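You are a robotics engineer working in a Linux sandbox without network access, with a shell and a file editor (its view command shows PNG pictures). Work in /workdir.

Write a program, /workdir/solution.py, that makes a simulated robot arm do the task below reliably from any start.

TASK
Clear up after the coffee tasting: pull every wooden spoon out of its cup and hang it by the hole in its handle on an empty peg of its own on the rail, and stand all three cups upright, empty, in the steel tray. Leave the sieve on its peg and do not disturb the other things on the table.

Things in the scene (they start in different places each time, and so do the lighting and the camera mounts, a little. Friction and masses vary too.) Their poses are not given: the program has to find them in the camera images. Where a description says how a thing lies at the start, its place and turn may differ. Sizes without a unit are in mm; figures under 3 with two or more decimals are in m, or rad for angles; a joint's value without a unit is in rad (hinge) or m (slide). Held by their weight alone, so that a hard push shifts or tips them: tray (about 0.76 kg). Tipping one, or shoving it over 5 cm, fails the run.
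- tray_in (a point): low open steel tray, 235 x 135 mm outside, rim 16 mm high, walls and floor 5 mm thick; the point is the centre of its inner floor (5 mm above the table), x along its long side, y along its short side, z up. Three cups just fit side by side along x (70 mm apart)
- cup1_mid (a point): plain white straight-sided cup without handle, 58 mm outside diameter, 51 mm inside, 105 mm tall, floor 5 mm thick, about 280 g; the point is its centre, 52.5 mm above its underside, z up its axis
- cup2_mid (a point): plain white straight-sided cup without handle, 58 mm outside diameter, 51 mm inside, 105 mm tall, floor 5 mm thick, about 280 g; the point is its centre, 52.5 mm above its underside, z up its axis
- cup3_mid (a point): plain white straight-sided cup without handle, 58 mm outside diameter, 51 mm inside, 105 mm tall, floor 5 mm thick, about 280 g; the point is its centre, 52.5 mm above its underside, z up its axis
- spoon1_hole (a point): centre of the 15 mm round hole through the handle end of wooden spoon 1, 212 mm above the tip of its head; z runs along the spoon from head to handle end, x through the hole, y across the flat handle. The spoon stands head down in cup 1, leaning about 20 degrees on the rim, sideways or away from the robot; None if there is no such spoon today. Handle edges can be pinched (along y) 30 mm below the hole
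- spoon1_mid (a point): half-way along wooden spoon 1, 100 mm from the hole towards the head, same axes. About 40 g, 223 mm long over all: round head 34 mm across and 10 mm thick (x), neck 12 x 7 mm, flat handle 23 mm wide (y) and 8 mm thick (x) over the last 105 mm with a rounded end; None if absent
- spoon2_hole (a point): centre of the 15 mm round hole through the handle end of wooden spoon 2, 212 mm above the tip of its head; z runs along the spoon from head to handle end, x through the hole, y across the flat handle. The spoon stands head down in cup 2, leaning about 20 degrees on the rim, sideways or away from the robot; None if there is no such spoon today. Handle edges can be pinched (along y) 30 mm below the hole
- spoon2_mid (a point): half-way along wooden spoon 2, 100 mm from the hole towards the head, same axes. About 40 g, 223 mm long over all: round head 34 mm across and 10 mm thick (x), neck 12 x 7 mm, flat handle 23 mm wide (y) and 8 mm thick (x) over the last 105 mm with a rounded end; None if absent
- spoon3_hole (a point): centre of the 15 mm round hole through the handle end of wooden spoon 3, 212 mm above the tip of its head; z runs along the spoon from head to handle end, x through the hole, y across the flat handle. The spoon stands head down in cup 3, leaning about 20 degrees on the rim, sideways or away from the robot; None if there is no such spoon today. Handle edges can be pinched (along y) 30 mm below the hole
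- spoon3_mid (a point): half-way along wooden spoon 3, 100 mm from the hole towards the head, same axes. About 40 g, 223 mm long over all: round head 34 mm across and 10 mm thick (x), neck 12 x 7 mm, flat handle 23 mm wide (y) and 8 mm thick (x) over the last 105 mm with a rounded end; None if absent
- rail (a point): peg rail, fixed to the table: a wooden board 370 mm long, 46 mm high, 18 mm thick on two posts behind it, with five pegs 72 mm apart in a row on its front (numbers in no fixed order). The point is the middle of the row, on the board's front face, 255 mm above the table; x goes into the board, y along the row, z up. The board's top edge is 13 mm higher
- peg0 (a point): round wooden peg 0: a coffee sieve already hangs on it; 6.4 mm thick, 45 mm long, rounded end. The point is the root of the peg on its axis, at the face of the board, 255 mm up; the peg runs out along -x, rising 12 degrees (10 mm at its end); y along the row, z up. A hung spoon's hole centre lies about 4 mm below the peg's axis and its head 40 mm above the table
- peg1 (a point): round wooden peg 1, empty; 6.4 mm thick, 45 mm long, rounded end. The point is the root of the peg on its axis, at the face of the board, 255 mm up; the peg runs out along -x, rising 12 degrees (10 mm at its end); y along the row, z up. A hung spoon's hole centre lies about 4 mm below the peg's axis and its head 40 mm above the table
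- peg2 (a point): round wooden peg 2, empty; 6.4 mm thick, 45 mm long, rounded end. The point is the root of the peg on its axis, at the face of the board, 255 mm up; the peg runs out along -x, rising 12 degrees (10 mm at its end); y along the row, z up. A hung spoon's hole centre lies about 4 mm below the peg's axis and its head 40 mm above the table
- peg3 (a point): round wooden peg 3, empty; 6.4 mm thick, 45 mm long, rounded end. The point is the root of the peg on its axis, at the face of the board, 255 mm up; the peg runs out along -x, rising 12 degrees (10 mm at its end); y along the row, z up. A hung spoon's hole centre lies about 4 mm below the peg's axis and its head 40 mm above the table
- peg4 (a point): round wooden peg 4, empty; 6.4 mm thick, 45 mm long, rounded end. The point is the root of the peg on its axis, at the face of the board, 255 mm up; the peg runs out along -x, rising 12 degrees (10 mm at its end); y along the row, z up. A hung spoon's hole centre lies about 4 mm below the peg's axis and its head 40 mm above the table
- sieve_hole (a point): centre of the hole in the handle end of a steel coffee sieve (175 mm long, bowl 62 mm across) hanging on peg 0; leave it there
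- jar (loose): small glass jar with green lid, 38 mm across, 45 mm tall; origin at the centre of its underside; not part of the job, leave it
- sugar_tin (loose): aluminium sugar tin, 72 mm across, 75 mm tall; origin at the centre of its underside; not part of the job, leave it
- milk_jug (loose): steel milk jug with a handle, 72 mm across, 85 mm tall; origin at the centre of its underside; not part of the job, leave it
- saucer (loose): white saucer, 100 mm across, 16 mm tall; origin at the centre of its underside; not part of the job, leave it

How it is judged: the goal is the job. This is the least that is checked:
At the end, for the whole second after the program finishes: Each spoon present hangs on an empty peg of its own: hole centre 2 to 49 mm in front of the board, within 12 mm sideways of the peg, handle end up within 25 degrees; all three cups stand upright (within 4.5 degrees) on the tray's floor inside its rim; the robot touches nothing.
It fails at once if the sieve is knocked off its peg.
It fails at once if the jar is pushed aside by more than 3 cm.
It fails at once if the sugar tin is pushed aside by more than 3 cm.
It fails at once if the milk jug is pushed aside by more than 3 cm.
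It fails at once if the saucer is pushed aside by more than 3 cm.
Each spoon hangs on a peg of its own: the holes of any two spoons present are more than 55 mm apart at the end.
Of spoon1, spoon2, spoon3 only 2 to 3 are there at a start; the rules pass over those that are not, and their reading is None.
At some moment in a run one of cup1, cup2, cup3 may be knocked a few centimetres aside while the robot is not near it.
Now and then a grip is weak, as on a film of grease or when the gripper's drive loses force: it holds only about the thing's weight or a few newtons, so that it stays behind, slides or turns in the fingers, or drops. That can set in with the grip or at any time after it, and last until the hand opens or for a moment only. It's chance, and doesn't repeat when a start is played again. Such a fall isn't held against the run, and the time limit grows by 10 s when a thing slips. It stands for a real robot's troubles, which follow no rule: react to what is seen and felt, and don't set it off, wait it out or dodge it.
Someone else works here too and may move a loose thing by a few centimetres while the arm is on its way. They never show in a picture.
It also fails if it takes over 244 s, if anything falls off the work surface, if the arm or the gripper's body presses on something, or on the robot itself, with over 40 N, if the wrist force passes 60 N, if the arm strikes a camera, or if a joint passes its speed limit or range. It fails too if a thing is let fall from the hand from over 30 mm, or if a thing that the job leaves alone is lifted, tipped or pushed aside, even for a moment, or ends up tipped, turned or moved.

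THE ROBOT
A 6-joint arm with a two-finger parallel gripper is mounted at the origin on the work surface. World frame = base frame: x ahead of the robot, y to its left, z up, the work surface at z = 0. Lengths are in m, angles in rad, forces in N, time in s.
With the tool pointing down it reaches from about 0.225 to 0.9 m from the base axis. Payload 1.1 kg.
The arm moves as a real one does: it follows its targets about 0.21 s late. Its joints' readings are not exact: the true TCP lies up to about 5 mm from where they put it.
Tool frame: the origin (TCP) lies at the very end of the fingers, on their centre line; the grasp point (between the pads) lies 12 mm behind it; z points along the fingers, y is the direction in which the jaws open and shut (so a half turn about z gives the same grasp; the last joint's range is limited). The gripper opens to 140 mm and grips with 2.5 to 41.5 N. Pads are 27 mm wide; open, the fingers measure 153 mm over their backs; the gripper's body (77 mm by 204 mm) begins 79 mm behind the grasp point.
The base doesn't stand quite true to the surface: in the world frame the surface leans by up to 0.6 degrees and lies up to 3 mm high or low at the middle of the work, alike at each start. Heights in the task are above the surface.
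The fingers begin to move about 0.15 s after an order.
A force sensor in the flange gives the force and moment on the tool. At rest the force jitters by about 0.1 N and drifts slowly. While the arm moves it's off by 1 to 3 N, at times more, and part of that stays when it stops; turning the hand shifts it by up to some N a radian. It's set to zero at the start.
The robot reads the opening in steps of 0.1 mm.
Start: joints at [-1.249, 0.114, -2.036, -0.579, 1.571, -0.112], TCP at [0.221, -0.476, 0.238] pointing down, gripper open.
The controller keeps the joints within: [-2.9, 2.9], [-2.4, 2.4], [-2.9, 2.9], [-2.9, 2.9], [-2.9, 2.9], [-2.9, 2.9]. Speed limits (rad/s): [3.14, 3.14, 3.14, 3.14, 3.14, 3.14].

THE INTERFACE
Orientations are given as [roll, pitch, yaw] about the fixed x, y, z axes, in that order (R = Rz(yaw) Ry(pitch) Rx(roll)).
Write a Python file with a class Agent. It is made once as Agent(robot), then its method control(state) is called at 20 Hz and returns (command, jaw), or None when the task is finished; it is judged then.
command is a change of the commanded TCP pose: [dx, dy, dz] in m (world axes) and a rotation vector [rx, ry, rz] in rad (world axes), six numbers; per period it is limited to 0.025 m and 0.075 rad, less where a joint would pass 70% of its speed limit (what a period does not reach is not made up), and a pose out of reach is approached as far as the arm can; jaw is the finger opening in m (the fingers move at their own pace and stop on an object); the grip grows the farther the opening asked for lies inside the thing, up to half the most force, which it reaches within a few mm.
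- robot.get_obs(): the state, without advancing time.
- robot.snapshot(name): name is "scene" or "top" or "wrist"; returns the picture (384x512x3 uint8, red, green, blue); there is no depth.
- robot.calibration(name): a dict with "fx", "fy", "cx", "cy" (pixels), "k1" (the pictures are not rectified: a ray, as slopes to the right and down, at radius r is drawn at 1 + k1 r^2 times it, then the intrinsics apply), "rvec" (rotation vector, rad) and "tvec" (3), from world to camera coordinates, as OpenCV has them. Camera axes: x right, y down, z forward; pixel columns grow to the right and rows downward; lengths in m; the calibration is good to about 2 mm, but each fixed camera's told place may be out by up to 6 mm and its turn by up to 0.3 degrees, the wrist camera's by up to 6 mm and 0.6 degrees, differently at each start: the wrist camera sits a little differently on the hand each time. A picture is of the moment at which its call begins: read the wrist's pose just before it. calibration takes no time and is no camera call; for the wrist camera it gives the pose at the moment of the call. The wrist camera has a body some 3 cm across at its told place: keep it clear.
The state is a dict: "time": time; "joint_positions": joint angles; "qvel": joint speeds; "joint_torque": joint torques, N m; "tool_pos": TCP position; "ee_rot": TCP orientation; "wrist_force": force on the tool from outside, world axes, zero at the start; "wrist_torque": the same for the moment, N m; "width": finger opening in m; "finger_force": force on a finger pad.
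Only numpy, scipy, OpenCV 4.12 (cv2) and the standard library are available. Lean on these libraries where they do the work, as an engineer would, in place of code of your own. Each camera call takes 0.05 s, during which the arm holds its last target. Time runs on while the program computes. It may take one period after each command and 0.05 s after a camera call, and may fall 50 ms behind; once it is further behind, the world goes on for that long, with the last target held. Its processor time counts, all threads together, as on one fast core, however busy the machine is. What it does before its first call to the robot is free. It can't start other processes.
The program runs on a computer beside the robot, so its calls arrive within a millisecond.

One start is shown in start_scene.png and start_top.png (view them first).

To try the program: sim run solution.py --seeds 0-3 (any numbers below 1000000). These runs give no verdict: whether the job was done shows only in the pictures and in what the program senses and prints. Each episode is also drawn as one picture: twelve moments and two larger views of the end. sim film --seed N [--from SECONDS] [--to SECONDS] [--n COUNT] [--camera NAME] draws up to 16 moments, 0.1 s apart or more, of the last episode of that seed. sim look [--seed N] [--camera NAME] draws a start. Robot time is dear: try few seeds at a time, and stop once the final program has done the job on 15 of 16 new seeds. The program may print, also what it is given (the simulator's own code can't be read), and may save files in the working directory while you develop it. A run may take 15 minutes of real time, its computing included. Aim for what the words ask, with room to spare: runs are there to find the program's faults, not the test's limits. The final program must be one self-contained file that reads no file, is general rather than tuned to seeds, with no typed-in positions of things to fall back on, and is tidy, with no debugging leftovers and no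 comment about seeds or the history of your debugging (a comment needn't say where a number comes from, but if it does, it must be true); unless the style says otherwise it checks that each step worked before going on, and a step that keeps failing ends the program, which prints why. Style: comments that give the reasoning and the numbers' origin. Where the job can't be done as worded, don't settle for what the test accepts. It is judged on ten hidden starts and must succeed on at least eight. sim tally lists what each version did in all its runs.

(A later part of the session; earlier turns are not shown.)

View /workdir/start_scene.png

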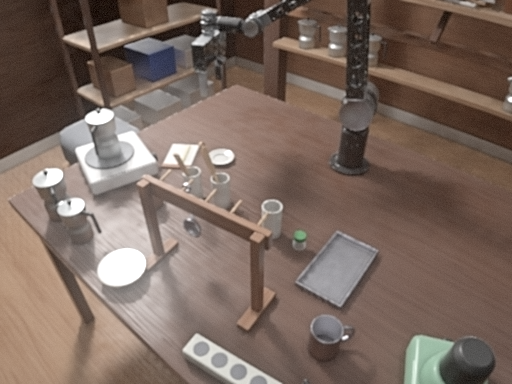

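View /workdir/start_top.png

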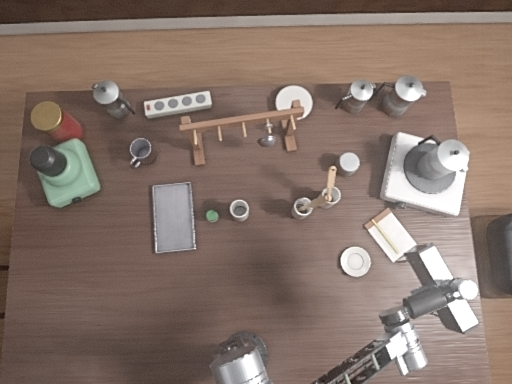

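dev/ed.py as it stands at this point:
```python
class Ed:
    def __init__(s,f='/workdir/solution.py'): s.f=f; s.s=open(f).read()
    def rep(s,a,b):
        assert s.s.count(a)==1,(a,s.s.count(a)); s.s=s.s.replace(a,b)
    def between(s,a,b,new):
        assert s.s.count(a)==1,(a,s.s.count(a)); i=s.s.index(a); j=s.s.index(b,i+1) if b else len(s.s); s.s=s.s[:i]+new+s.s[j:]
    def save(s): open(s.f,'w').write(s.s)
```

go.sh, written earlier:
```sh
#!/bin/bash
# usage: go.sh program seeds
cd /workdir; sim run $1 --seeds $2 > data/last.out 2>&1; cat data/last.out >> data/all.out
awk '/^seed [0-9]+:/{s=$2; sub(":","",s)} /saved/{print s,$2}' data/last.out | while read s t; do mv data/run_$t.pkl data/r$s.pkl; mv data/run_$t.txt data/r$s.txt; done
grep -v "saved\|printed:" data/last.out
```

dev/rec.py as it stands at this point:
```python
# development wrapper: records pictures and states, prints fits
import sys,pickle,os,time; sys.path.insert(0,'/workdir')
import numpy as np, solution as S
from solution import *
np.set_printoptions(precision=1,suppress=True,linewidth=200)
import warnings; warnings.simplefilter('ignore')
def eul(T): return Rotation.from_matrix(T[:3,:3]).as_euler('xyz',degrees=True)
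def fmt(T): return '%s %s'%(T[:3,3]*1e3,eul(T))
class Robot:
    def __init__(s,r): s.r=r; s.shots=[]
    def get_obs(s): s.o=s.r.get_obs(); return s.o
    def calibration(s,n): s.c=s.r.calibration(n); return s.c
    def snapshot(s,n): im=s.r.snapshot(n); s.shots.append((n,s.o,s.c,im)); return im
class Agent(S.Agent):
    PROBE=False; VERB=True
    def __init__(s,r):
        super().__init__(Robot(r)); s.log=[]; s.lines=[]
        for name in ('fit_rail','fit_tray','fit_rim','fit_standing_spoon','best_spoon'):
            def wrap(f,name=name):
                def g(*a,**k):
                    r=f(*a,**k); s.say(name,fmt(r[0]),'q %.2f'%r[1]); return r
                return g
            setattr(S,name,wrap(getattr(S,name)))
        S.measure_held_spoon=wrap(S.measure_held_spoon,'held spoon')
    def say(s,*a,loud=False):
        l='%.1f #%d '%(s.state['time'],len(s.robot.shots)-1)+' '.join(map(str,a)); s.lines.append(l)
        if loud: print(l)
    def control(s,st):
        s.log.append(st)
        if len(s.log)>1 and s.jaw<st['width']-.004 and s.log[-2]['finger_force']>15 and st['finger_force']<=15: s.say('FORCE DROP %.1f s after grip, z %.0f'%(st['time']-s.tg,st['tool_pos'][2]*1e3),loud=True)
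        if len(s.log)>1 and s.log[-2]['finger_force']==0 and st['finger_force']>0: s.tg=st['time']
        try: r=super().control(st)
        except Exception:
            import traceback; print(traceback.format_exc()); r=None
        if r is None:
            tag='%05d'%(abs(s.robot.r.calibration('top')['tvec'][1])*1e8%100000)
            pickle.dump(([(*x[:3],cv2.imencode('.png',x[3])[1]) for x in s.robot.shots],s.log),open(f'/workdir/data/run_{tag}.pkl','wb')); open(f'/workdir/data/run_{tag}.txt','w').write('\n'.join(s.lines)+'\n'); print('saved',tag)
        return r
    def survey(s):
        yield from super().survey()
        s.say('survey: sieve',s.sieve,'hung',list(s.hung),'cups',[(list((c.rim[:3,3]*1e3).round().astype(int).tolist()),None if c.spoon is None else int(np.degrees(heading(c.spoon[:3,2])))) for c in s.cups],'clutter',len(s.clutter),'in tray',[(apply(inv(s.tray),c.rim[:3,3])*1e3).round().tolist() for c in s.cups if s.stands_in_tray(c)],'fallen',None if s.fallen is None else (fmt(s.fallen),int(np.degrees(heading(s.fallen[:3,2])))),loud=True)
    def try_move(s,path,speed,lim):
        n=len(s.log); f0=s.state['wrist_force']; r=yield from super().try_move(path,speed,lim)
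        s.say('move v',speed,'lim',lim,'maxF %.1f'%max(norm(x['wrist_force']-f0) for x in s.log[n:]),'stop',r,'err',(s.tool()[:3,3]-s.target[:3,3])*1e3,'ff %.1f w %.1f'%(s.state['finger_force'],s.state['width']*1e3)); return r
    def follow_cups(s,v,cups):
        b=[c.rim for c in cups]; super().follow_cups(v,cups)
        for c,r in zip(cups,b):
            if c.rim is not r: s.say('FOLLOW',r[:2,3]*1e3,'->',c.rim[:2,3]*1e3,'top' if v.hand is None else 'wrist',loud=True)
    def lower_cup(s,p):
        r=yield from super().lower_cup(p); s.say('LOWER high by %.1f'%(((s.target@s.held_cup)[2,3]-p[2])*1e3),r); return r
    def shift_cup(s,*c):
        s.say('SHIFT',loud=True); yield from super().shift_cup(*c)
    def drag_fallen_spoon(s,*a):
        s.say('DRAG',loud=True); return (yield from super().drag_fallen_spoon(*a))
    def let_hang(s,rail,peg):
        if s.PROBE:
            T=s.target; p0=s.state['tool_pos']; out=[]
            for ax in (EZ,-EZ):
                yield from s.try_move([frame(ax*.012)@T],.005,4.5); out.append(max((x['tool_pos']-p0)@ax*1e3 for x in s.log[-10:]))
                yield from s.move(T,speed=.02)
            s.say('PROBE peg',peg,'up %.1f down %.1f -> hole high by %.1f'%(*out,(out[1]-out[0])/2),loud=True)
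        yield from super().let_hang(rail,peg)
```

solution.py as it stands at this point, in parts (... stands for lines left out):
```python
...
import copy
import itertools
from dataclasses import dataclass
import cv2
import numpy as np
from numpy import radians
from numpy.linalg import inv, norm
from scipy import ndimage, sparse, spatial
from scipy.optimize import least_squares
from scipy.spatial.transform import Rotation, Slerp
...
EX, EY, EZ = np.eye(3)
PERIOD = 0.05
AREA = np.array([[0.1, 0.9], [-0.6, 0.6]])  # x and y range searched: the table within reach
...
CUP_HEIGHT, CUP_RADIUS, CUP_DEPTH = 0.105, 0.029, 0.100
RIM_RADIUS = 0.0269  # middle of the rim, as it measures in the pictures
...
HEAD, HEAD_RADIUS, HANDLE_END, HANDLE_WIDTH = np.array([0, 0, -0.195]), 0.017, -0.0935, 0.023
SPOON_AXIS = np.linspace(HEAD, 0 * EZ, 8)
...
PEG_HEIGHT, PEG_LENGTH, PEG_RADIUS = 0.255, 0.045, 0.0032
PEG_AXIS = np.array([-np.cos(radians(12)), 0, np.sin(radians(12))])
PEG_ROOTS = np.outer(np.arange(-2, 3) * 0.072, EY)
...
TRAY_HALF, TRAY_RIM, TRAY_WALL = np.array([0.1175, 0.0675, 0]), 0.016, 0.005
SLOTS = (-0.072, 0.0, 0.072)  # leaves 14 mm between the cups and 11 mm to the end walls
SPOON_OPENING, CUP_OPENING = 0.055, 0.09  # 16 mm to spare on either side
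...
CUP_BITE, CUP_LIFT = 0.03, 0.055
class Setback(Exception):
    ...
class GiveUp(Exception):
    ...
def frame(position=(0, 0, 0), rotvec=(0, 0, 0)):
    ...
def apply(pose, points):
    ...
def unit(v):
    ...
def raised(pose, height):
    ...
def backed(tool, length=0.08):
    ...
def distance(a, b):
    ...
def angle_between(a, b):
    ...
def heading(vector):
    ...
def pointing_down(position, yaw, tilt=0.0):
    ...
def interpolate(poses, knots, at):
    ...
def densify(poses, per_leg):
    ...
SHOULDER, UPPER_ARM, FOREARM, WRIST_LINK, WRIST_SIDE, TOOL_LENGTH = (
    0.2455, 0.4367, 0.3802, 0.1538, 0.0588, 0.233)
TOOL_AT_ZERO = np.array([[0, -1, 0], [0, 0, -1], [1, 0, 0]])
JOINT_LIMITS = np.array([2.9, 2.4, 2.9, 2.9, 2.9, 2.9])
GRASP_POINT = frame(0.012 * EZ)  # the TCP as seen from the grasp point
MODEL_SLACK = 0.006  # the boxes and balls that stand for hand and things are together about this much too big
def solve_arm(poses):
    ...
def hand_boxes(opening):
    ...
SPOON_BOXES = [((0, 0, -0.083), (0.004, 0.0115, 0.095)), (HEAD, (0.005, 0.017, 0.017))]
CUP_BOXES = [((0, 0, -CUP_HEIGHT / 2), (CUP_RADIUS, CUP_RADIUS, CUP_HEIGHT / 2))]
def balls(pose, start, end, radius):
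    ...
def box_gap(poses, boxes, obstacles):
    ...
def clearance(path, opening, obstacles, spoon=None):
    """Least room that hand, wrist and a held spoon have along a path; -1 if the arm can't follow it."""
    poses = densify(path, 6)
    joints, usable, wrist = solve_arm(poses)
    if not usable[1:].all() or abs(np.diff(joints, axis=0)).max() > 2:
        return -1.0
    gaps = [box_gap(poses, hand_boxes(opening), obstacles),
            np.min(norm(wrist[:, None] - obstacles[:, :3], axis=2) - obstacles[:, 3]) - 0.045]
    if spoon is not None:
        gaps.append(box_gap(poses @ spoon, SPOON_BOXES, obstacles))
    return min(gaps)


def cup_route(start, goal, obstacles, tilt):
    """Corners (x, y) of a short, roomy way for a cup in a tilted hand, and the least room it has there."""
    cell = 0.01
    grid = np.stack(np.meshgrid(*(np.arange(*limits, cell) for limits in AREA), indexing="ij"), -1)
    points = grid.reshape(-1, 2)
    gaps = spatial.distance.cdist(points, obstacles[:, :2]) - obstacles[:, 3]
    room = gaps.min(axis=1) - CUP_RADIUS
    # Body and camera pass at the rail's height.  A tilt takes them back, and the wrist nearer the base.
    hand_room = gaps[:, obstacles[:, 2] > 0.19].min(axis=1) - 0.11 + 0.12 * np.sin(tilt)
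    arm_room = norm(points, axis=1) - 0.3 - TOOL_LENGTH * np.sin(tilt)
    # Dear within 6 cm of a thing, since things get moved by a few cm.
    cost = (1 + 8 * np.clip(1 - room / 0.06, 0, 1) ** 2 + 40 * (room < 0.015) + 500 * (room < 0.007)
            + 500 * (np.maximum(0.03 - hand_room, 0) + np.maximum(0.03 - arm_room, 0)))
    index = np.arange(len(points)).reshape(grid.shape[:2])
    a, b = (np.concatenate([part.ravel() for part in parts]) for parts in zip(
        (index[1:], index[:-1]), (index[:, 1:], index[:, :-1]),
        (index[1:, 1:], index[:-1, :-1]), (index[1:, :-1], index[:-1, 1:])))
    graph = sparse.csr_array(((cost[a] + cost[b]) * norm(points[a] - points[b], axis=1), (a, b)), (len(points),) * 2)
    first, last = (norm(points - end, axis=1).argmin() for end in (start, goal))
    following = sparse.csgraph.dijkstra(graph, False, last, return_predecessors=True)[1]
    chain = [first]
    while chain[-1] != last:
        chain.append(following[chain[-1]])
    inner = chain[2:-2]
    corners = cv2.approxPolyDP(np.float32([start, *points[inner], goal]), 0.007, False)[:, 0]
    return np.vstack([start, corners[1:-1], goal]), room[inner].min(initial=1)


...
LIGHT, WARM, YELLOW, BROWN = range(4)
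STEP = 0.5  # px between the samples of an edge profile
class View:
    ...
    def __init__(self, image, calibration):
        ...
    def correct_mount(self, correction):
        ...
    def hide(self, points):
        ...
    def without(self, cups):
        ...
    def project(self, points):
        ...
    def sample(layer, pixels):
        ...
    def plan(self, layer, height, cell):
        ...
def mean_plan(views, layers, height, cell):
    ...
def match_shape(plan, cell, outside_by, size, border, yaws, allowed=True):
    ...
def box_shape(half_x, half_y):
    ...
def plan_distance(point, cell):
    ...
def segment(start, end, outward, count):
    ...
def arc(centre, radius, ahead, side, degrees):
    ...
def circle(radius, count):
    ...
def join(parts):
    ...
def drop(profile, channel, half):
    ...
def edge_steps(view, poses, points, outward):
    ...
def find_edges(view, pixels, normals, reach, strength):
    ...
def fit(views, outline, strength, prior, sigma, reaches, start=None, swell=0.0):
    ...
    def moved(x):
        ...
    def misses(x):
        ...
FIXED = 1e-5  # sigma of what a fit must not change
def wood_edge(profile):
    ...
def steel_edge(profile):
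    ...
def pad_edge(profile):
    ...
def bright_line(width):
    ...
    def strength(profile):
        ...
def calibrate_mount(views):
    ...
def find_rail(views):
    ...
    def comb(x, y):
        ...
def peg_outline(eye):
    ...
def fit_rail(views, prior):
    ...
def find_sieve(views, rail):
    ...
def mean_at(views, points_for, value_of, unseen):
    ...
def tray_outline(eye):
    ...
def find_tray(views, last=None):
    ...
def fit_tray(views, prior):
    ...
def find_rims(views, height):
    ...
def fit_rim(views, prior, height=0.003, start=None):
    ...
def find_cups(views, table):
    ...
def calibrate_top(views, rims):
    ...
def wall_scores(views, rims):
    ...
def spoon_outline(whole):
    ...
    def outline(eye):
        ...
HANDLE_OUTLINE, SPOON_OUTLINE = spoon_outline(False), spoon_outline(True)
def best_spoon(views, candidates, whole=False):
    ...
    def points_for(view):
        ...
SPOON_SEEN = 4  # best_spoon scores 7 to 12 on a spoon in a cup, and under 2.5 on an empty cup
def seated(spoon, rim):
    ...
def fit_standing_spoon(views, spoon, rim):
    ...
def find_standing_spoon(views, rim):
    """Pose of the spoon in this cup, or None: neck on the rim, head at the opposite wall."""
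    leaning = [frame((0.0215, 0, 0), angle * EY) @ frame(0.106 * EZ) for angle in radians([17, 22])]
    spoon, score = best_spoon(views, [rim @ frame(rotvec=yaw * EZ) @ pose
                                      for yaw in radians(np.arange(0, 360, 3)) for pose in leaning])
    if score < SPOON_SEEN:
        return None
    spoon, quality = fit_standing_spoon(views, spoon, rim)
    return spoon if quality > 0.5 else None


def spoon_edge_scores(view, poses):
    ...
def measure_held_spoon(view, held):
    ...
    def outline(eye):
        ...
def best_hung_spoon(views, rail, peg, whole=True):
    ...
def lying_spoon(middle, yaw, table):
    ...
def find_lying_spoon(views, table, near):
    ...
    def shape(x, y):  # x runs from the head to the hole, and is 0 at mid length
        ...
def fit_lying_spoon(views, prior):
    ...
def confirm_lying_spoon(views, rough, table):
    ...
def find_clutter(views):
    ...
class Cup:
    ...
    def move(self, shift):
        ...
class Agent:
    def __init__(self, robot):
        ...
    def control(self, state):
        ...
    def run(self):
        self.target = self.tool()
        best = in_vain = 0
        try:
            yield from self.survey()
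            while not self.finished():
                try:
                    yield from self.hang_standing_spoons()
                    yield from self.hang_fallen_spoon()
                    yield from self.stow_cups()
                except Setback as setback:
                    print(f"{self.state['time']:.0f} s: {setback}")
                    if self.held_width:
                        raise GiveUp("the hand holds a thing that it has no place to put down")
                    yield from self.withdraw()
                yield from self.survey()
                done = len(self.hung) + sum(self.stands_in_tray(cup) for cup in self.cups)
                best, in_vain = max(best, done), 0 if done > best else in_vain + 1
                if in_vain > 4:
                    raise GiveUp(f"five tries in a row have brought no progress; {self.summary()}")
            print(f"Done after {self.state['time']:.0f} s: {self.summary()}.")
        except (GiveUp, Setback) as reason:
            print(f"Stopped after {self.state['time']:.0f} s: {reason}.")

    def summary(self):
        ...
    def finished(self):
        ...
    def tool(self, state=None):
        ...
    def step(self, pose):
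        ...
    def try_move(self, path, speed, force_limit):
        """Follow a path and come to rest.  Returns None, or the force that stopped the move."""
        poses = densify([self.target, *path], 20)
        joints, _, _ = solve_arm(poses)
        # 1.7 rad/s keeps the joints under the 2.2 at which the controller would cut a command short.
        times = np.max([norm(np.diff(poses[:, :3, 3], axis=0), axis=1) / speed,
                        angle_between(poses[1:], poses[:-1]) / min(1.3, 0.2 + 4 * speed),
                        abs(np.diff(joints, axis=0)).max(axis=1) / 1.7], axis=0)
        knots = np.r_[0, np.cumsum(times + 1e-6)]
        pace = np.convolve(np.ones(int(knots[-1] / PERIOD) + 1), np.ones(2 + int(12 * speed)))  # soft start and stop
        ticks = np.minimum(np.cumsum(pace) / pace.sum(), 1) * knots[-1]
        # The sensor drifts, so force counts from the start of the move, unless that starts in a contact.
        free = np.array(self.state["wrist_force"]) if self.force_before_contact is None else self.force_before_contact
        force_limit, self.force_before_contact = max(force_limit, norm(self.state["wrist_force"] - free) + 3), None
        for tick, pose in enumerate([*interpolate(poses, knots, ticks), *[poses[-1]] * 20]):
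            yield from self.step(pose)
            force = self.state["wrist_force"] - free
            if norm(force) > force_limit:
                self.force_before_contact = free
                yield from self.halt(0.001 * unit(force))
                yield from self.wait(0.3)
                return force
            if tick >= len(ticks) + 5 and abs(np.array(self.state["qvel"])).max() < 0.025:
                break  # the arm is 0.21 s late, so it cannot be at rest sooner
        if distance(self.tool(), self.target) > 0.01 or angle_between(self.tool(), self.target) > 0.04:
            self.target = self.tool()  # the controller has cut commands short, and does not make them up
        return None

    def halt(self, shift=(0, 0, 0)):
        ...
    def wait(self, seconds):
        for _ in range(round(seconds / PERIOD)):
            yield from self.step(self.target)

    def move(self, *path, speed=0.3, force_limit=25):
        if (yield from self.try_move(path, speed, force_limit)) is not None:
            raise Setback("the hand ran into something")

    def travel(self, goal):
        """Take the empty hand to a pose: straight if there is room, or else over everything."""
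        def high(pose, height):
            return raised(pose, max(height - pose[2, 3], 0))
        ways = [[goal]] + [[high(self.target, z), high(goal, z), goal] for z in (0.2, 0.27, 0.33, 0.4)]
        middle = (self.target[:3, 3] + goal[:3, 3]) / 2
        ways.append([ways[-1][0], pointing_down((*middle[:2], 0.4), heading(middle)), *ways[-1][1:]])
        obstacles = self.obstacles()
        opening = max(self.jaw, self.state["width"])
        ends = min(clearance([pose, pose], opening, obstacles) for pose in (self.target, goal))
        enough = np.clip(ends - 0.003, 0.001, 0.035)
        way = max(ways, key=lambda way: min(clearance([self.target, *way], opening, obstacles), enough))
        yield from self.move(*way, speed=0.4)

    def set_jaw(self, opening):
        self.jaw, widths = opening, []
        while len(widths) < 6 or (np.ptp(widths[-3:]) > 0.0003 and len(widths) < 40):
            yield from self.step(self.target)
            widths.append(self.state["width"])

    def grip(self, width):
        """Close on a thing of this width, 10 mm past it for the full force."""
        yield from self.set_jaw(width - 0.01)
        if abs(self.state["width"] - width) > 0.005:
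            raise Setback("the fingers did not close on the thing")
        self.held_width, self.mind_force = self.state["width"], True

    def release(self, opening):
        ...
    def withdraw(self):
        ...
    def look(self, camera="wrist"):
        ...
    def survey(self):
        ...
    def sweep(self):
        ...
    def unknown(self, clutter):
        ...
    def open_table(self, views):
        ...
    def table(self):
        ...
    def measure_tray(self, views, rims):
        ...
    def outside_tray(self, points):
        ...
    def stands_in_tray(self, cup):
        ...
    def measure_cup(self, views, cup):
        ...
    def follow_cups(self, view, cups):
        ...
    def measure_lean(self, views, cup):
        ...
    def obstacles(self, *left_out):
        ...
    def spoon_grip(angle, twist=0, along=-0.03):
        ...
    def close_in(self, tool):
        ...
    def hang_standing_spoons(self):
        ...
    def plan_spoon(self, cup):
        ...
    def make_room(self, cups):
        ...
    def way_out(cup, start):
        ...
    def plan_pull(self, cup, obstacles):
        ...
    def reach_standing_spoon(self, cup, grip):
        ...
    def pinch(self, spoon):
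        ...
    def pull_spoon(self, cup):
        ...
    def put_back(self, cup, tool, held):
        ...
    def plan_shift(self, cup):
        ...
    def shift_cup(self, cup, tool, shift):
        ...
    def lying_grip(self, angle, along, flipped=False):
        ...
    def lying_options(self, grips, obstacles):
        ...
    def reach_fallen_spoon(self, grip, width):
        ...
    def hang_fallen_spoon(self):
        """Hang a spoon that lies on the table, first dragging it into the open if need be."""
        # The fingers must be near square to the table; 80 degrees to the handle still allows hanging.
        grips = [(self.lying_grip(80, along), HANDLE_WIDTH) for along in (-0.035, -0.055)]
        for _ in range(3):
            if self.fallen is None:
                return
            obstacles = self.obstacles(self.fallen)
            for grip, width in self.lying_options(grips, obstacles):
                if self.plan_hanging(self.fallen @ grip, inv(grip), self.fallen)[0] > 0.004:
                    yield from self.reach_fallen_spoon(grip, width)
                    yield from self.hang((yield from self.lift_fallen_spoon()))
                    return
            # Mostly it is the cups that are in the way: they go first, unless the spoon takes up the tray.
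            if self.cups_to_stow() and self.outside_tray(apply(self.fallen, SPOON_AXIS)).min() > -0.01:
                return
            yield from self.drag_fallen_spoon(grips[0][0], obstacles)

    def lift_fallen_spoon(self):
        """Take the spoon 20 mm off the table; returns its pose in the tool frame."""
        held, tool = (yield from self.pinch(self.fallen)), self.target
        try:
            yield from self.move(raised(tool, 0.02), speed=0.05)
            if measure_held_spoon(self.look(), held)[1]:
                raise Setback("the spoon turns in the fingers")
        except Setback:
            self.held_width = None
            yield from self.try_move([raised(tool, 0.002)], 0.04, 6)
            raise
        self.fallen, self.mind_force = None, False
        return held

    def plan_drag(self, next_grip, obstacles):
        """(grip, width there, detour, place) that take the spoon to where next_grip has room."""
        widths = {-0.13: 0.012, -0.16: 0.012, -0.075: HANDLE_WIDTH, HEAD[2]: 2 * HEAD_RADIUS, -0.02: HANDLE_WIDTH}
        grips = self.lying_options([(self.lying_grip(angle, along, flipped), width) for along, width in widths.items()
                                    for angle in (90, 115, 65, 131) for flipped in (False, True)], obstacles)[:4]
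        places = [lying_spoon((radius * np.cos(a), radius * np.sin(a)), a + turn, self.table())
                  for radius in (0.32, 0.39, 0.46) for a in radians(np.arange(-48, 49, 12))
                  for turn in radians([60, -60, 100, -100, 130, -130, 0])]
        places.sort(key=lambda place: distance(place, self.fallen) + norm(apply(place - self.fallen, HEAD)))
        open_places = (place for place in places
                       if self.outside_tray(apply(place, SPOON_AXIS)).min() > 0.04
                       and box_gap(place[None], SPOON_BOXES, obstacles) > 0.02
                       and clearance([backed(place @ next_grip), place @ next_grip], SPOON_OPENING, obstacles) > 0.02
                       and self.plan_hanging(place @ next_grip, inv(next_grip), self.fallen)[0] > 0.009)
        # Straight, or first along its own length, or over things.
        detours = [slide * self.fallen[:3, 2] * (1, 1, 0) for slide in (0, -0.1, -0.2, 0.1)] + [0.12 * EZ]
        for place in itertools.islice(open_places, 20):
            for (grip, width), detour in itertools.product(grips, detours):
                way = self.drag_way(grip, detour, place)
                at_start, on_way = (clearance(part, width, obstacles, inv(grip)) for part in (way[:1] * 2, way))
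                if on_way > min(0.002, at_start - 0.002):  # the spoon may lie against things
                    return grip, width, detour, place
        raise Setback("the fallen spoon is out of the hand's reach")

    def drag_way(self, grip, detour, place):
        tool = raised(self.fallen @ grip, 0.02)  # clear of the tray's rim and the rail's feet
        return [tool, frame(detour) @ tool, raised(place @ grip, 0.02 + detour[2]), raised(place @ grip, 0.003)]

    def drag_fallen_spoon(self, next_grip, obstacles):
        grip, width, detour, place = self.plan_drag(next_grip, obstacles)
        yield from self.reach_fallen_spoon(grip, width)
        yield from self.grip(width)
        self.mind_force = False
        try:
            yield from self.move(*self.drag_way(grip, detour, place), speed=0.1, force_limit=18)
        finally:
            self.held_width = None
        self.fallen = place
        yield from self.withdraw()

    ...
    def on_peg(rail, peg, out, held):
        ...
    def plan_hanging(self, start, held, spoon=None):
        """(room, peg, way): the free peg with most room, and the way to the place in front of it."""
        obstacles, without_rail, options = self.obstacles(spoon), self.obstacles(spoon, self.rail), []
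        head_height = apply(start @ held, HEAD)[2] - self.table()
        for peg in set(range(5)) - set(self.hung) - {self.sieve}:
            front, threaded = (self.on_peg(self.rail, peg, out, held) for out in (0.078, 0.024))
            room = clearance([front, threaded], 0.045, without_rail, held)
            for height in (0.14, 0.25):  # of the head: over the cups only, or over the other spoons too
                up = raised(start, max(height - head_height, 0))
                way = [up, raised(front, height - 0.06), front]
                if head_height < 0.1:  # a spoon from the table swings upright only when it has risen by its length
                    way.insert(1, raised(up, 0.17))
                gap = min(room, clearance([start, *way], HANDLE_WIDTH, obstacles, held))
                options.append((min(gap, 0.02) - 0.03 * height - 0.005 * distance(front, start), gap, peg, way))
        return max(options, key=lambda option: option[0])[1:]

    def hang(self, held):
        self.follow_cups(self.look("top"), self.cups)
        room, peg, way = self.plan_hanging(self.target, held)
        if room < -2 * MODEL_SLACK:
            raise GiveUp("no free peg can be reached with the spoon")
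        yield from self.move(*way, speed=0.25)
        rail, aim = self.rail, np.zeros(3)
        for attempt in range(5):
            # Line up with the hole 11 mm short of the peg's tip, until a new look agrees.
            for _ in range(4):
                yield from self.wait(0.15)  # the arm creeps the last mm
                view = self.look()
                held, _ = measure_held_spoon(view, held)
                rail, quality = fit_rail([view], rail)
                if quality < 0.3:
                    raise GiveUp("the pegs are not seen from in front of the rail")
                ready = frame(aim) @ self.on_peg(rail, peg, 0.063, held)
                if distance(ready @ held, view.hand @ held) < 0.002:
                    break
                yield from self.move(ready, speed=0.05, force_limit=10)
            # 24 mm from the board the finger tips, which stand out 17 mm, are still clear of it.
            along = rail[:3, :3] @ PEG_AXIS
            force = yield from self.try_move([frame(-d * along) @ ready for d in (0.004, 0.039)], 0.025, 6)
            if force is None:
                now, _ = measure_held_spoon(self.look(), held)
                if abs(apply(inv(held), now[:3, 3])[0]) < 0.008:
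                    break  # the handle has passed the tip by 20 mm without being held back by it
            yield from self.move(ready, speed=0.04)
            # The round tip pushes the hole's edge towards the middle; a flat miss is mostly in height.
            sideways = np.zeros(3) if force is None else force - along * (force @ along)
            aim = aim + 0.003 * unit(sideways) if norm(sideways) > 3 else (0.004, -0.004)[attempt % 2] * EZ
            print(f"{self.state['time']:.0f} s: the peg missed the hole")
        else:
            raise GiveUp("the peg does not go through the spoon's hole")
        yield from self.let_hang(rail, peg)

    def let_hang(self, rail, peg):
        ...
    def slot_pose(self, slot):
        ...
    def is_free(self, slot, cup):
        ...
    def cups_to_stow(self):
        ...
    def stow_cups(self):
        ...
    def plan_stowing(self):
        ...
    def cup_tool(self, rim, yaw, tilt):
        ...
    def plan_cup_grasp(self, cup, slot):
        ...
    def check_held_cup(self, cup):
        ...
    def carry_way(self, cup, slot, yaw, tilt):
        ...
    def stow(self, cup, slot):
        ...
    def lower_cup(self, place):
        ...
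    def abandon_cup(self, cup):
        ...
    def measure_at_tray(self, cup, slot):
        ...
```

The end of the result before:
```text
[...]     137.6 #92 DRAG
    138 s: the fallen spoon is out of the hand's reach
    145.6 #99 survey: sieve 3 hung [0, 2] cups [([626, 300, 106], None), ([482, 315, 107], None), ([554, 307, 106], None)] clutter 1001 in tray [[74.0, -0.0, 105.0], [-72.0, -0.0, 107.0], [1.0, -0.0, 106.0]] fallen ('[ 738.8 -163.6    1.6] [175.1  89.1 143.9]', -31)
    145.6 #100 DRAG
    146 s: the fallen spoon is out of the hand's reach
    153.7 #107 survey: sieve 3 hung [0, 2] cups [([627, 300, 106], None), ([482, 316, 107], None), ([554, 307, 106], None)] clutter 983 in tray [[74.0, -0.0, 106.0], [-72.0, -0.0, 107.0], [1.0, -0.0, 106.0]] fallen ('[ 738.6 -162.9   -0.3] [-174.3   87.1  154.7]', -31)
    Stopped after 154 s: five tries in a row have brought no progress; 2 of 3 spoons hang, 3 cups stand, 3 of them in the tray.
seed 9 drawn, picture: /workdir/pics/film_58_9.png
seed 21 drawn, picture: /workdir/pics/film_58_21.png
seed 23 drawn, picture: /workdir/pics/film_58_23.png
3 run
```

```bash
cd /workdir; sim film --seed 21 --from 128 --to 142.7 --n 16 --camera top;  sim film --seed 21 --from 139.5 --to 142.7 --n 8 --camera scene
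```

```text
picture: /workdir/pics/part_6_21.png
picture: /workdir/pics/part_7_21.png
```

View /workdir/pics/part_6_21.png

View /workdir/pics/part_7_21.png

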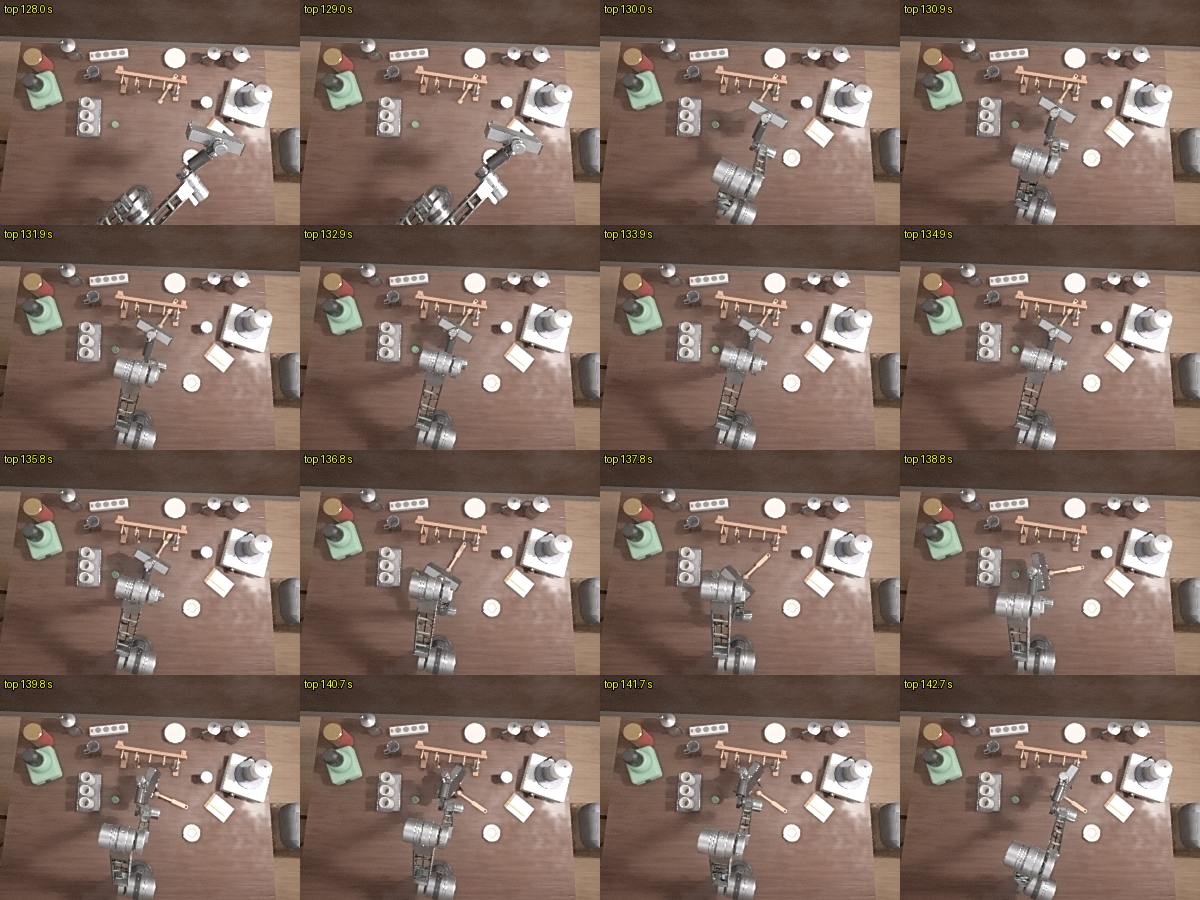

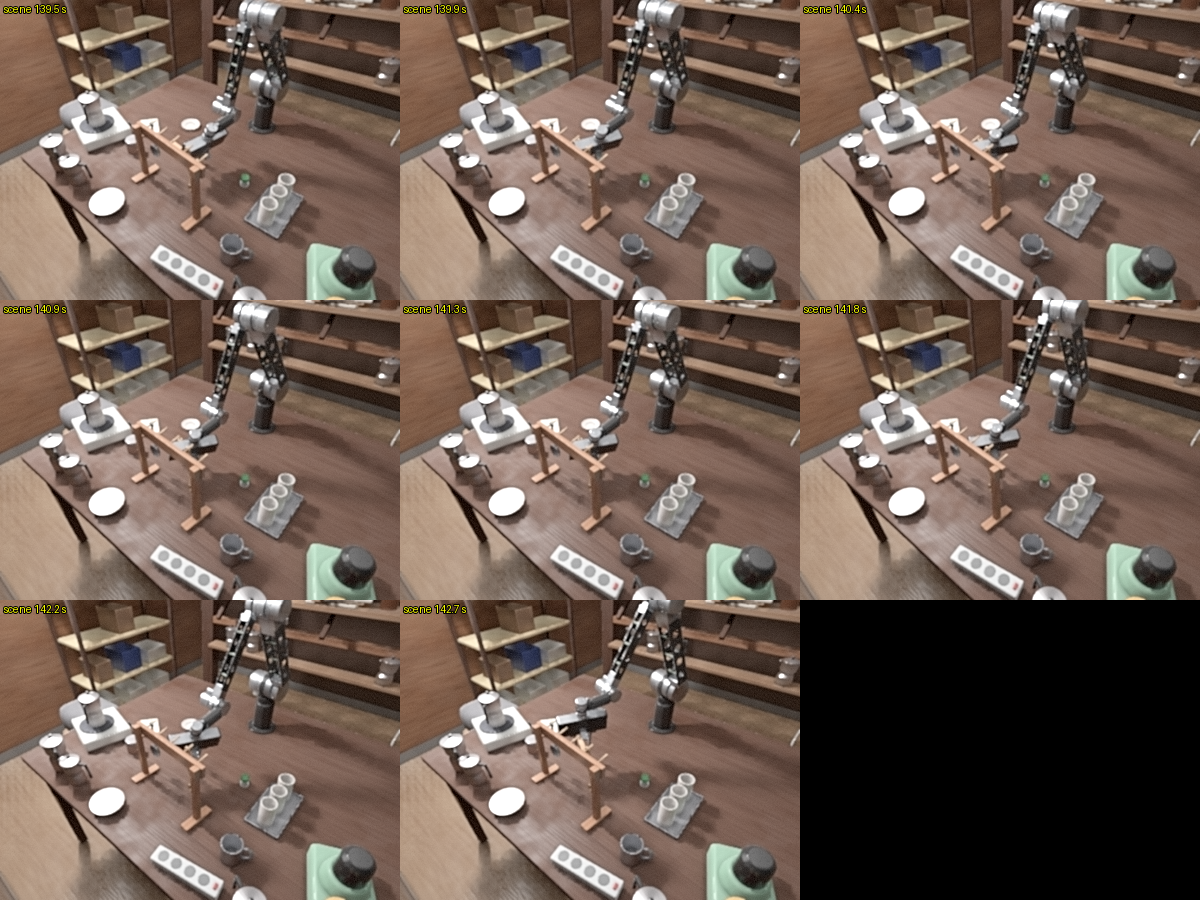

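```bash
cd /workdir && python3 - <<'E'
import sys,re; sys.path.insert(0,'dev')
from ed import Ed
e=Ed()
e.rep('''    poses = densify(path, 6)
    joints, usable, wrist''','''    # A pose every 2 cm of the way that the ends of the gripper's body go.
    path = np.asarray(path)
    legs = norm(np.diff(path[:, :3, 3], axis=0), axis=1) + 0.15 * angle_between(path[1:], path[:-1]) + 1e-6
    knots = np.r_[0, np.cumsum(legs)]
    poses = interpolate(path, knots, np.union1d(knots, np.arange(0, knots[-1], 0.02)))
    joints, usable, wrist''')
e.between("    def travel(self, goal):","    def set_jaw",'''    def travel(self, goal):
        """Take the empty hand to a pose: straight if there is room, or else over and around things."""
        def detour(pose, height, inward):
            drawn_in = frame(-inward * unit(pose[:3, 3] * (1, 1, 0))) @ pose  # out from under the pegs
            return [drawn_in, raised(drawn_in, max(height - pose[2, 3], 0))]

        start, obstacles, opening = self.target, self.obstacles(), max(self.jaw, self.state["width"])
        ways = [[goal]] + [[*detour(start, height, leaving), *detour(goal, height, arriving)[::-1], goal]
                           for leaving, arriving in itertools.product((0, 0.05), repeat=2)
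                           for height in (0.2, 0.27, 0.33, 0.4)]
        middle = (start[:3, 3] + goal[:3, 3]) / 2  # a way for when the hand must turn the long way round
        ways.append([*ways[4][:2], pointing_down((*middle[:2], 0.4), heading(middle)), *ways[4][2:]])
        enough = min(0.03, *(clearance([pose, pose], opening, obstacles) - 0.001 for pose in (start, goal)))
        options = []
        for way in ways:
            options.append((clearance([start, *way], opening, obstacles), way))
            if options[-1][0] > max(enough, 0):
                break
        room, way = max(options, key=lambda option: option[0])
        yield from self.move(*way, speed=safe_speed(room, 0.4))

''')
e.rep('''def cup_route(''','''def safe_speed(room, most):
    """The lagging arm cuts corners by more the faster it goes, and must be able to stop on a touch."""
    return np.clip(15 * room, 0.08, most)


def cup_route(''')
e.rep("yield from self.move(*way, speed=0.25)","yield from self.move(*way, speed=safe_speed(room, 0.25))")
e.rep('''                    yield from self.hang_standing_spoons()
                    yield from self.hang_fallen_spoon()
''','''                    yield from self.hang_fallen_spoon()  # first, as hung spoons may shut it in
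                    yield from self.hang_standing_spoons()
''')
e.between("            # Mostly it is the cups that are in the way","    def lift_fallen_spoon",'''            drag = self.plan_drag(grips[0][0], obstacles)
            if drag is None:
                print(f"{self.state['time']:.0f} s: there is no room to reach the fallen spoon")
                return  # there may be, once the cups are out of the way
            yield from self.drag_fallen_spoon(*drag)

''')
e.rep('''        raise Setback("the fallen spoon is out of the hand's reach")
''','''        return None
''')
e.rep('''"""(grip, width there, detour, place) that take the spoon to where next_grip has room."""''','''"""(grip, width there, detour, place) that take the spoon to where next_grip has room, or None."""''')
e.rep('''    def drag_fallen_spoon(self, next_grip, obstacles):
        grip, width, detour, place = self.plan_drag(next_grip, obstacles)
''','''    def drag_fallen_spoon(self, grip, width, detour, place):
''')
e.rep("        for place in itertools.islice(open_places, 20):","        for place in itertools.islice(open_places, 20 if grips else 0):")
e.rep('''                options.append((min(gap, 0.02) - 0.03 * height - 0.005 * distance(front, start), gap, peg, way))
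''','''                cost = 0.03 * height + 0.005 * distance(front, start)
                if self.fallen is not None and self.fallen is not spoon:  # leave the way to it open
                    cost -= 0.05 * min(norm((apply(self.fallen, HEAD) - threaded[:3, 3])[:2]), 0.15)
                options.append((min(gap, 0.02) - cost, gap, peg, way))
''')
e.save()
e=Ed('dev/rec.py'); e.rep("        S.measure_held_spoon=","""        def ss(room,most,f=S.safe_speed):
            s.say('ROOM %.0f most %.2f'%(room*1e3,most),loud=room<.008); return f(room,most)
        S.safe_speed=ss
        S.measure_held_spoon="""); e.save()
E
awk 'length>120{print FNR": "$0}' solution.py; cd dev; python3 -W ignore sim_plan.py 4 .105 | tail -16; cd ..; dev/go.sh dev/drop.py 21,23;  dev/go.sh dev/rec.py 24-27; grep -h ROOM data/r2[4-7].txt | awk '{print $4"/"$6}' | sort -n | tr '\n' ' '
```

```text
seed 21: ran (182.07 s, 13.42 s of it while the program computed)
  peaks (forces smoothed over 0.04 s; joint_speed as a share of its limit): {'wrist_N': 19.27, 'joint_speed': 0.54}; upsets: ['cup1 knocked at 40.5 s']
    5.4 #6 survey: sieve 0 hung [] cups [([406, -318, 103], None), ([496, -176, 103], 33), ([534, -32, 103], 56)] clutter 904 in tray [] fallen None
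    15.6 #13 LET GO at [ 559.  -115.1  233.7] [177.1 -48.8 -17.8]
    15.7 #13 FORCE DROP 4.2 s after grip, z 233
    16 s: the thing slipped out of the fingers
    22.9 #20 survey: sieve 0 hung [] cups [([406, -318, 103], None), ([496, -176, 102], None), ([534, -32, 103], 56)] clutter 989 in tray [] fallen ('[767.7 -84.7  13.6] [ 3.7 86.1 14.7]', 10)
    23 s: there is no room to reach the fallen spoon
    51.2 #30 FOLLOW [395.1 309.1] -> [438. 290.] wrist
    54 s: another cup has got into the place in the tray
    61.1 #37 survey: sieve 0 hung [] cups [([534, -32, 103], 56), ([404, 425, 103], None), ([437, 291, 106], None)] clutter 958 in tray [[-30.0, -22.0, 111.0]] fallen ('[767.1 -84.3  13.7] [ 6.1 86.2 17.3]', 11)
    61 s: there is no room to reach the fallen spoon
    75.6 #44 SHIFT
    89.3 #49 FORCE DROP 0.9 s after grip, z 216
    92 s: the grip has gone weak
    98.9 #57 survey: sieve 0 hung [] cups [([495, -34, 103], 60), ([538, 313, 106], None), ([437, 291, 106], None)] clutter 969 in tray [[72.0, -2.0, 111.0], [-29.0, -22.0, 111.0]] fallen ('[766.5 -84.   13.7] [ 8.  86.4 19.4]', 11)
    99 s: there is no room to reach the fallen spoon
    144.5 #87 survey: sieve 0 hung [3] cups [([466, 313, 106], None), ([538, 313, 106], None), ([395, 309, 105], None)] clutter 961 in tray [[-0.0, -1.0, 112.0], [72.0, -3.0, 112.0], [-71.0, -3.0, 111.0]] fallen ('[769.5 -87.3   3. ] [ 172.7   89.7 -177.6]', 9)
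    144.5 #87 DRAG
    179.9 #106 survey: sieve 0 hung [2, 3] cups [([466, 313, 106], None), ([395, 309, 105], None), ([538, 313, 106], None)] clutter 969 in tray [[-0.0, -1.0, 112.0], [-71.0, -3.0, 111.0], [72.0, -3.0, 112.0]] fallen None
    Done after 180 s: 2 of 2 spoons hang, 3 cups stand, 3 of them in the tray.
seed 23: ran (159.2 s, 16.85 s of it while the program computed)
  peaks (forces smoothed over 0.04 s; joint_speed as a share of its limit): {'wrist_N': 8.28, 'joint_speed': 0.53}; upsets: ['cup3 knocked at 32.3 s', 'tray was moved 27 mm at 33.4 s']
    5.4 #6 survey: sieve 3 hung [] cups [([519, 46, 103], -4), ([490, -285, 103], 2), ([494, -176, 102], -23)] clutter 960 in tray [] fallen None
    15.8 #12 LET GO at [554.2 -93.9 241.5] [179.8 -49.4  -3.8]
    16.0 #12 FORCE DROP 4.5 s after grip, z 236
    16 s: the thing slipped out of the fingers
    23.4 #19 survey: sieve 3 hung [] cups [([489, -285, 103], None), ([519, 46, 103], -4), ([494, -176, 102], -22)] clutter 972 in tray [] fallen ('[ 736.4 -161.7   -0.4] [-171.5   87.3  158.9]', -29)
    23 s: there is no room to reach the fallen spoon
    41.2 #26 FOLLOW [ 494.4 -176.2] -> [ 466. -214.] top
    71.6 #42 SHIFT
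    75.8 #43 FORCE DROP 0.2 s after grip, z 54
    76 s: the grip has gone weak
    83.0 #50 survey: sieve 3 hung [0] cups [([520, 45, 103], -9), ([482, 316, 107], None), ([553, 307, 106], None)] clutter 993 in tray [[-72.0, -1.0, 108.0], [-0.0, -1.0, 107.0]] fallen ('[ 736.6 -161.9   -0.5] [-173.7   87.2  156.6]', -29)
    83 s: there is no room to reach the fallen spoon
    83.0 #51 SHIFT
    126.9 #76 survey: sieve 3 hung [0, 4] cups [([625, 300, 106], None), ([482, 316, 107], None), ([553, 307, 106], None)] clutter 977 in tray [[72.0, -1.0, 107.0], [-72.0, -1.0, 108.0], [-1.0, -1.0, 107.0]] fallen ('[ 737.3 -162.2    1.5] [-177.    89.2  153.4]', -29)
    127 s: there is no room to reach the fallen spoon
    132.6 #84 survey: sieve 3 hung [0, 4] cups [([626, 300, 106], None), ([482, 316, 107], None), ([553, 307, 106], None)] clutter 984 in tray [[73.0, -0.0, 106.0], [-72.0, -0.0, 108.0], [0.0, -1.0, 107.0]] fallen ('[ 737.1 -162.     1.6] [-178.4   89.2  152. ]', -29)
    133 s: there is no room to reach the fallen spoon
    138.7 #92 survey: sieve 3 hung [0, 4] cups [([625, 300, 106], None), ([482, 316, 108], None), ([553, 307, 106], None)] clutter 991 in tray [[72.0, -0.0, 106.0], [-72.0, -0.0, 108.0], [0.0, -1.0, 106.0]] fallen ('[ 737.3 -162.1    1.5] [-173.7   89.2  156.7]', -29)
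    139 s: there is no room to reach the fallen spoon
    144.5 #100 survey: sieve 3 hung [0, 4] cups [([626, 300, 106], None), ([482, 316, 107], None), ([553, 307, 106], None)] clutter 990 in tray [[73.0, 0.0, 105.0], [-72.0, -0.0, 107.0], [0.0, -1.0, 106.0]] fallen ('[ 737.2 -162.1    1.5] [-177.8   89.2  152.6]', -29)
    145 s: there is no room to reach the fallen spoon
    150.3 #108 survey: sieve 3 hung [0, 4] cups [([625, 300, 106], None), ([482, 316, 108], None), ([553, 307, 106], None)] clutter 994 in tray [[72.0, 0.0, 105.0], [-72.0, -0.0, 107.0], [0.0, -1.0, 106.0]] fallen ('[ 737.2 -162.1    1.6] [-176.9   89.2  153.5]', -29)
    150 s: there is no room to reach the fallen spoon
    156.0 #116 survey: sieve 3 hung [0, 4] cups [([626, 300, 106], None), ([482, 316, 107], None), ([553, 307, 106], None)] clutter 983 in tray [[73.0, 0.0, 105.0], [-72.0, -0.0, 107.0], [0.0, -1.0, 106.0]] fallen ('[ 737.2 -162.     1.6] [-177.1   89.2  153.3]', -29)
    Stopped after 156 s: five tries in a row have brought no progress; 2 of 3 spoons hang, 3 cups stand, 3 of them in the tray.
seed 21 drawn, picture: /workdir/pics/film_60_21.png
seed 23 drawn, picture: /workdir/pics/film_60_23.png
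2 run
seed 24: ran (102.23 s, 5.73 s of it while the program computed)
  peaks (forces smoothed over 0.04 s; joint_speed as a share of its limit): {'wrist_N': 10.2, 'joint_speed': 0.51}; upsets: ['cup2 knocked at 26.7 s', 'tray was moved 35 mm at 53.4 s']
    5.5 #6 survey: sieve 1 hung [] cups [([426, -293, 102], None), ([442, -122, 102], -47), ([431, 5, 103], -53)] clutter 963 in tray [] fallen None
    25.0 #20 FORCE DROP 0.2 s after grip, z 166
    26 s: the grip has gone weak
    32.8 #27 survey: sieve 1 hung [2] cups [([438, -352, 102], None), ([442, -122, 102], None), ([431, 5, 103], -53)] clutter 982 in tray [] fallen None
    100.3 #64 survey: sieve 1 hung [2, 4] cups [([423, 234, 108], None), ([567, 257, 107], None), ([494, 246, 107], None)] clutter 970 in tray [[-73.0, 0.0, 108.0], [73.0, -0.0, 108.0], [0.0, 0.0, 108.0]] fallen None
    Done after 100 s: 2 of 2 spoons hang, 3 cups stand, 3 of them in the tray.
seed 25: ran (85.73 s, 4.48 s of it while the program computed)
  peaks (forces smoothed over 0.04 s; joint_speed as a share of its limit): {'wrist_N': 9.4, 'joint_speed': 0.52}
    5.5 #6 survey: sieve 2 hung [] cups [([420, -349, 102], None), ([427, 47, 103], 12), ([390, -171, 103], 19)] clutter 831 in tray [] fallen None
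    83.8 #52 survey: sieve 2 hung [1, 4] cups [([493, 284, 107], None), ([565, 292, 107], None), ([420, 277, 104], None)] clutter 851 in tray [[1.0, -0.0, 104.0], [74.0, -1.0, 103.0], [-72.0, -0.0, 101.0]] fallen None
    Done after 84 s: 2 of 2 spoons hang, 3 cups stand, 3 of them in the tray.
seed 26: ran (87.88 s, 5.47 s of it while the program computed)
  peaks (forces smoothed over 0.04 s; joint_speed as a share of its limit): {'wrist_N': 9.97, 'joint_speed': 0.53}; upsets: ['cup1 knocked at 50.9 s']
    5.4 #6 survey: sieve 4 hung [] cups [([532, -341, 101], 47), ([428, -57, 103], None), ([509, -204, 102], -84)] clutter 955 in tray [] fallen None
    64.8 #40 FOLLOW [377.9 214.7] -> [374. 196.] top
    85.8 #52 survey: sieve 4 hung [0, 3] cups [([374, 196, 108], None), ([449, 221, 110], None), ([520, 225, 109], None)] clutter 971 in tray [[-76.0, -19.0, 105.0], [0.0, 0.0, 106.0], [71.0, -1.0, 105.0]] fallen None
    Done after 86 s: 2 of 2 spoons hang, 3 cups stand, 3 of them in the tray.
seed 27: ran (100.43 s, 5.38 s of it while the program computed)
  peaks (forces smoothed over 0.04 s; joint_speed as a share of its limit): {'wrist_N': 8.12, 'joint_speed': 0.52}; upsets: ['tray was moved 32 mm at 54.4 s']
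    5.4 #6 survey: sieve 1 hung [] cups [([428, -150, 103], -27), ([500, -332, 103], -8), ([471, -31, 102], 55)] clutter 877 in tray [] fallen None
    98.4 #62 survey: sieve 1 hung [0, 2, 4] cups [([560, 333, 105], None), ([489, 322, 106], None), ([418, 311, 104], None)] clutter 887 in tray [[71.0, -1.0, 109.0], [-1.0, -1.0, 110.0], [-72.0, -2.0, 108.0]] fallen None
    Done after 98 s: 3 of 3 spoons hang, 3 cups stand, 3 of them in the tray.
seed 24 drawn, picture: /workdir/pics/film_64_24.png
seed 25 drawn, picture: /workdir/pics/film_64_25.png
seed 26 drawn, picture: /workdir/pics/film_64_26.png
seed 27 drawn, picture: /workdir/pics/film_64_27.png
4 run
11/0.40 16/0.25 17/0.25 17/0.25 17/0.25 18/0.25 18/0.25 18/0.25 18/0.25 18/0.25 19/0.40 20/0.40 27/0.40 28/0.40 28/0.40 29/0.40 30/0.40 30/0.40 31/0.40 40/0.40 44/0.40 44/0.40 44/0.40 44/0.40 44/0.40 44/0.40 44/0.40 47/0.40 52/0.40 53/0.40 62/0.40 63/0.40 63/0.40 68/0.40 73/0.40 79/0.40 
Traceback (most recent call last):
  File "/workdir/dev/sim_plan.py", line 42, in <module>
    try: list(a.hang_fallen_spoon()); res='none'
         ~~~~^^^^^^^^^^^^^^^^^^^^^^^
  File "/workdir/solution.py", line 1275, in hang_fallen_spoon
    print(f"{self.state['time']:.0f} s: there is no room to reach the fallen spoon")
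             ~~~~~~~~~~^^^^^^^^
TypeError: 'NoneType' object is not subscriptable
```

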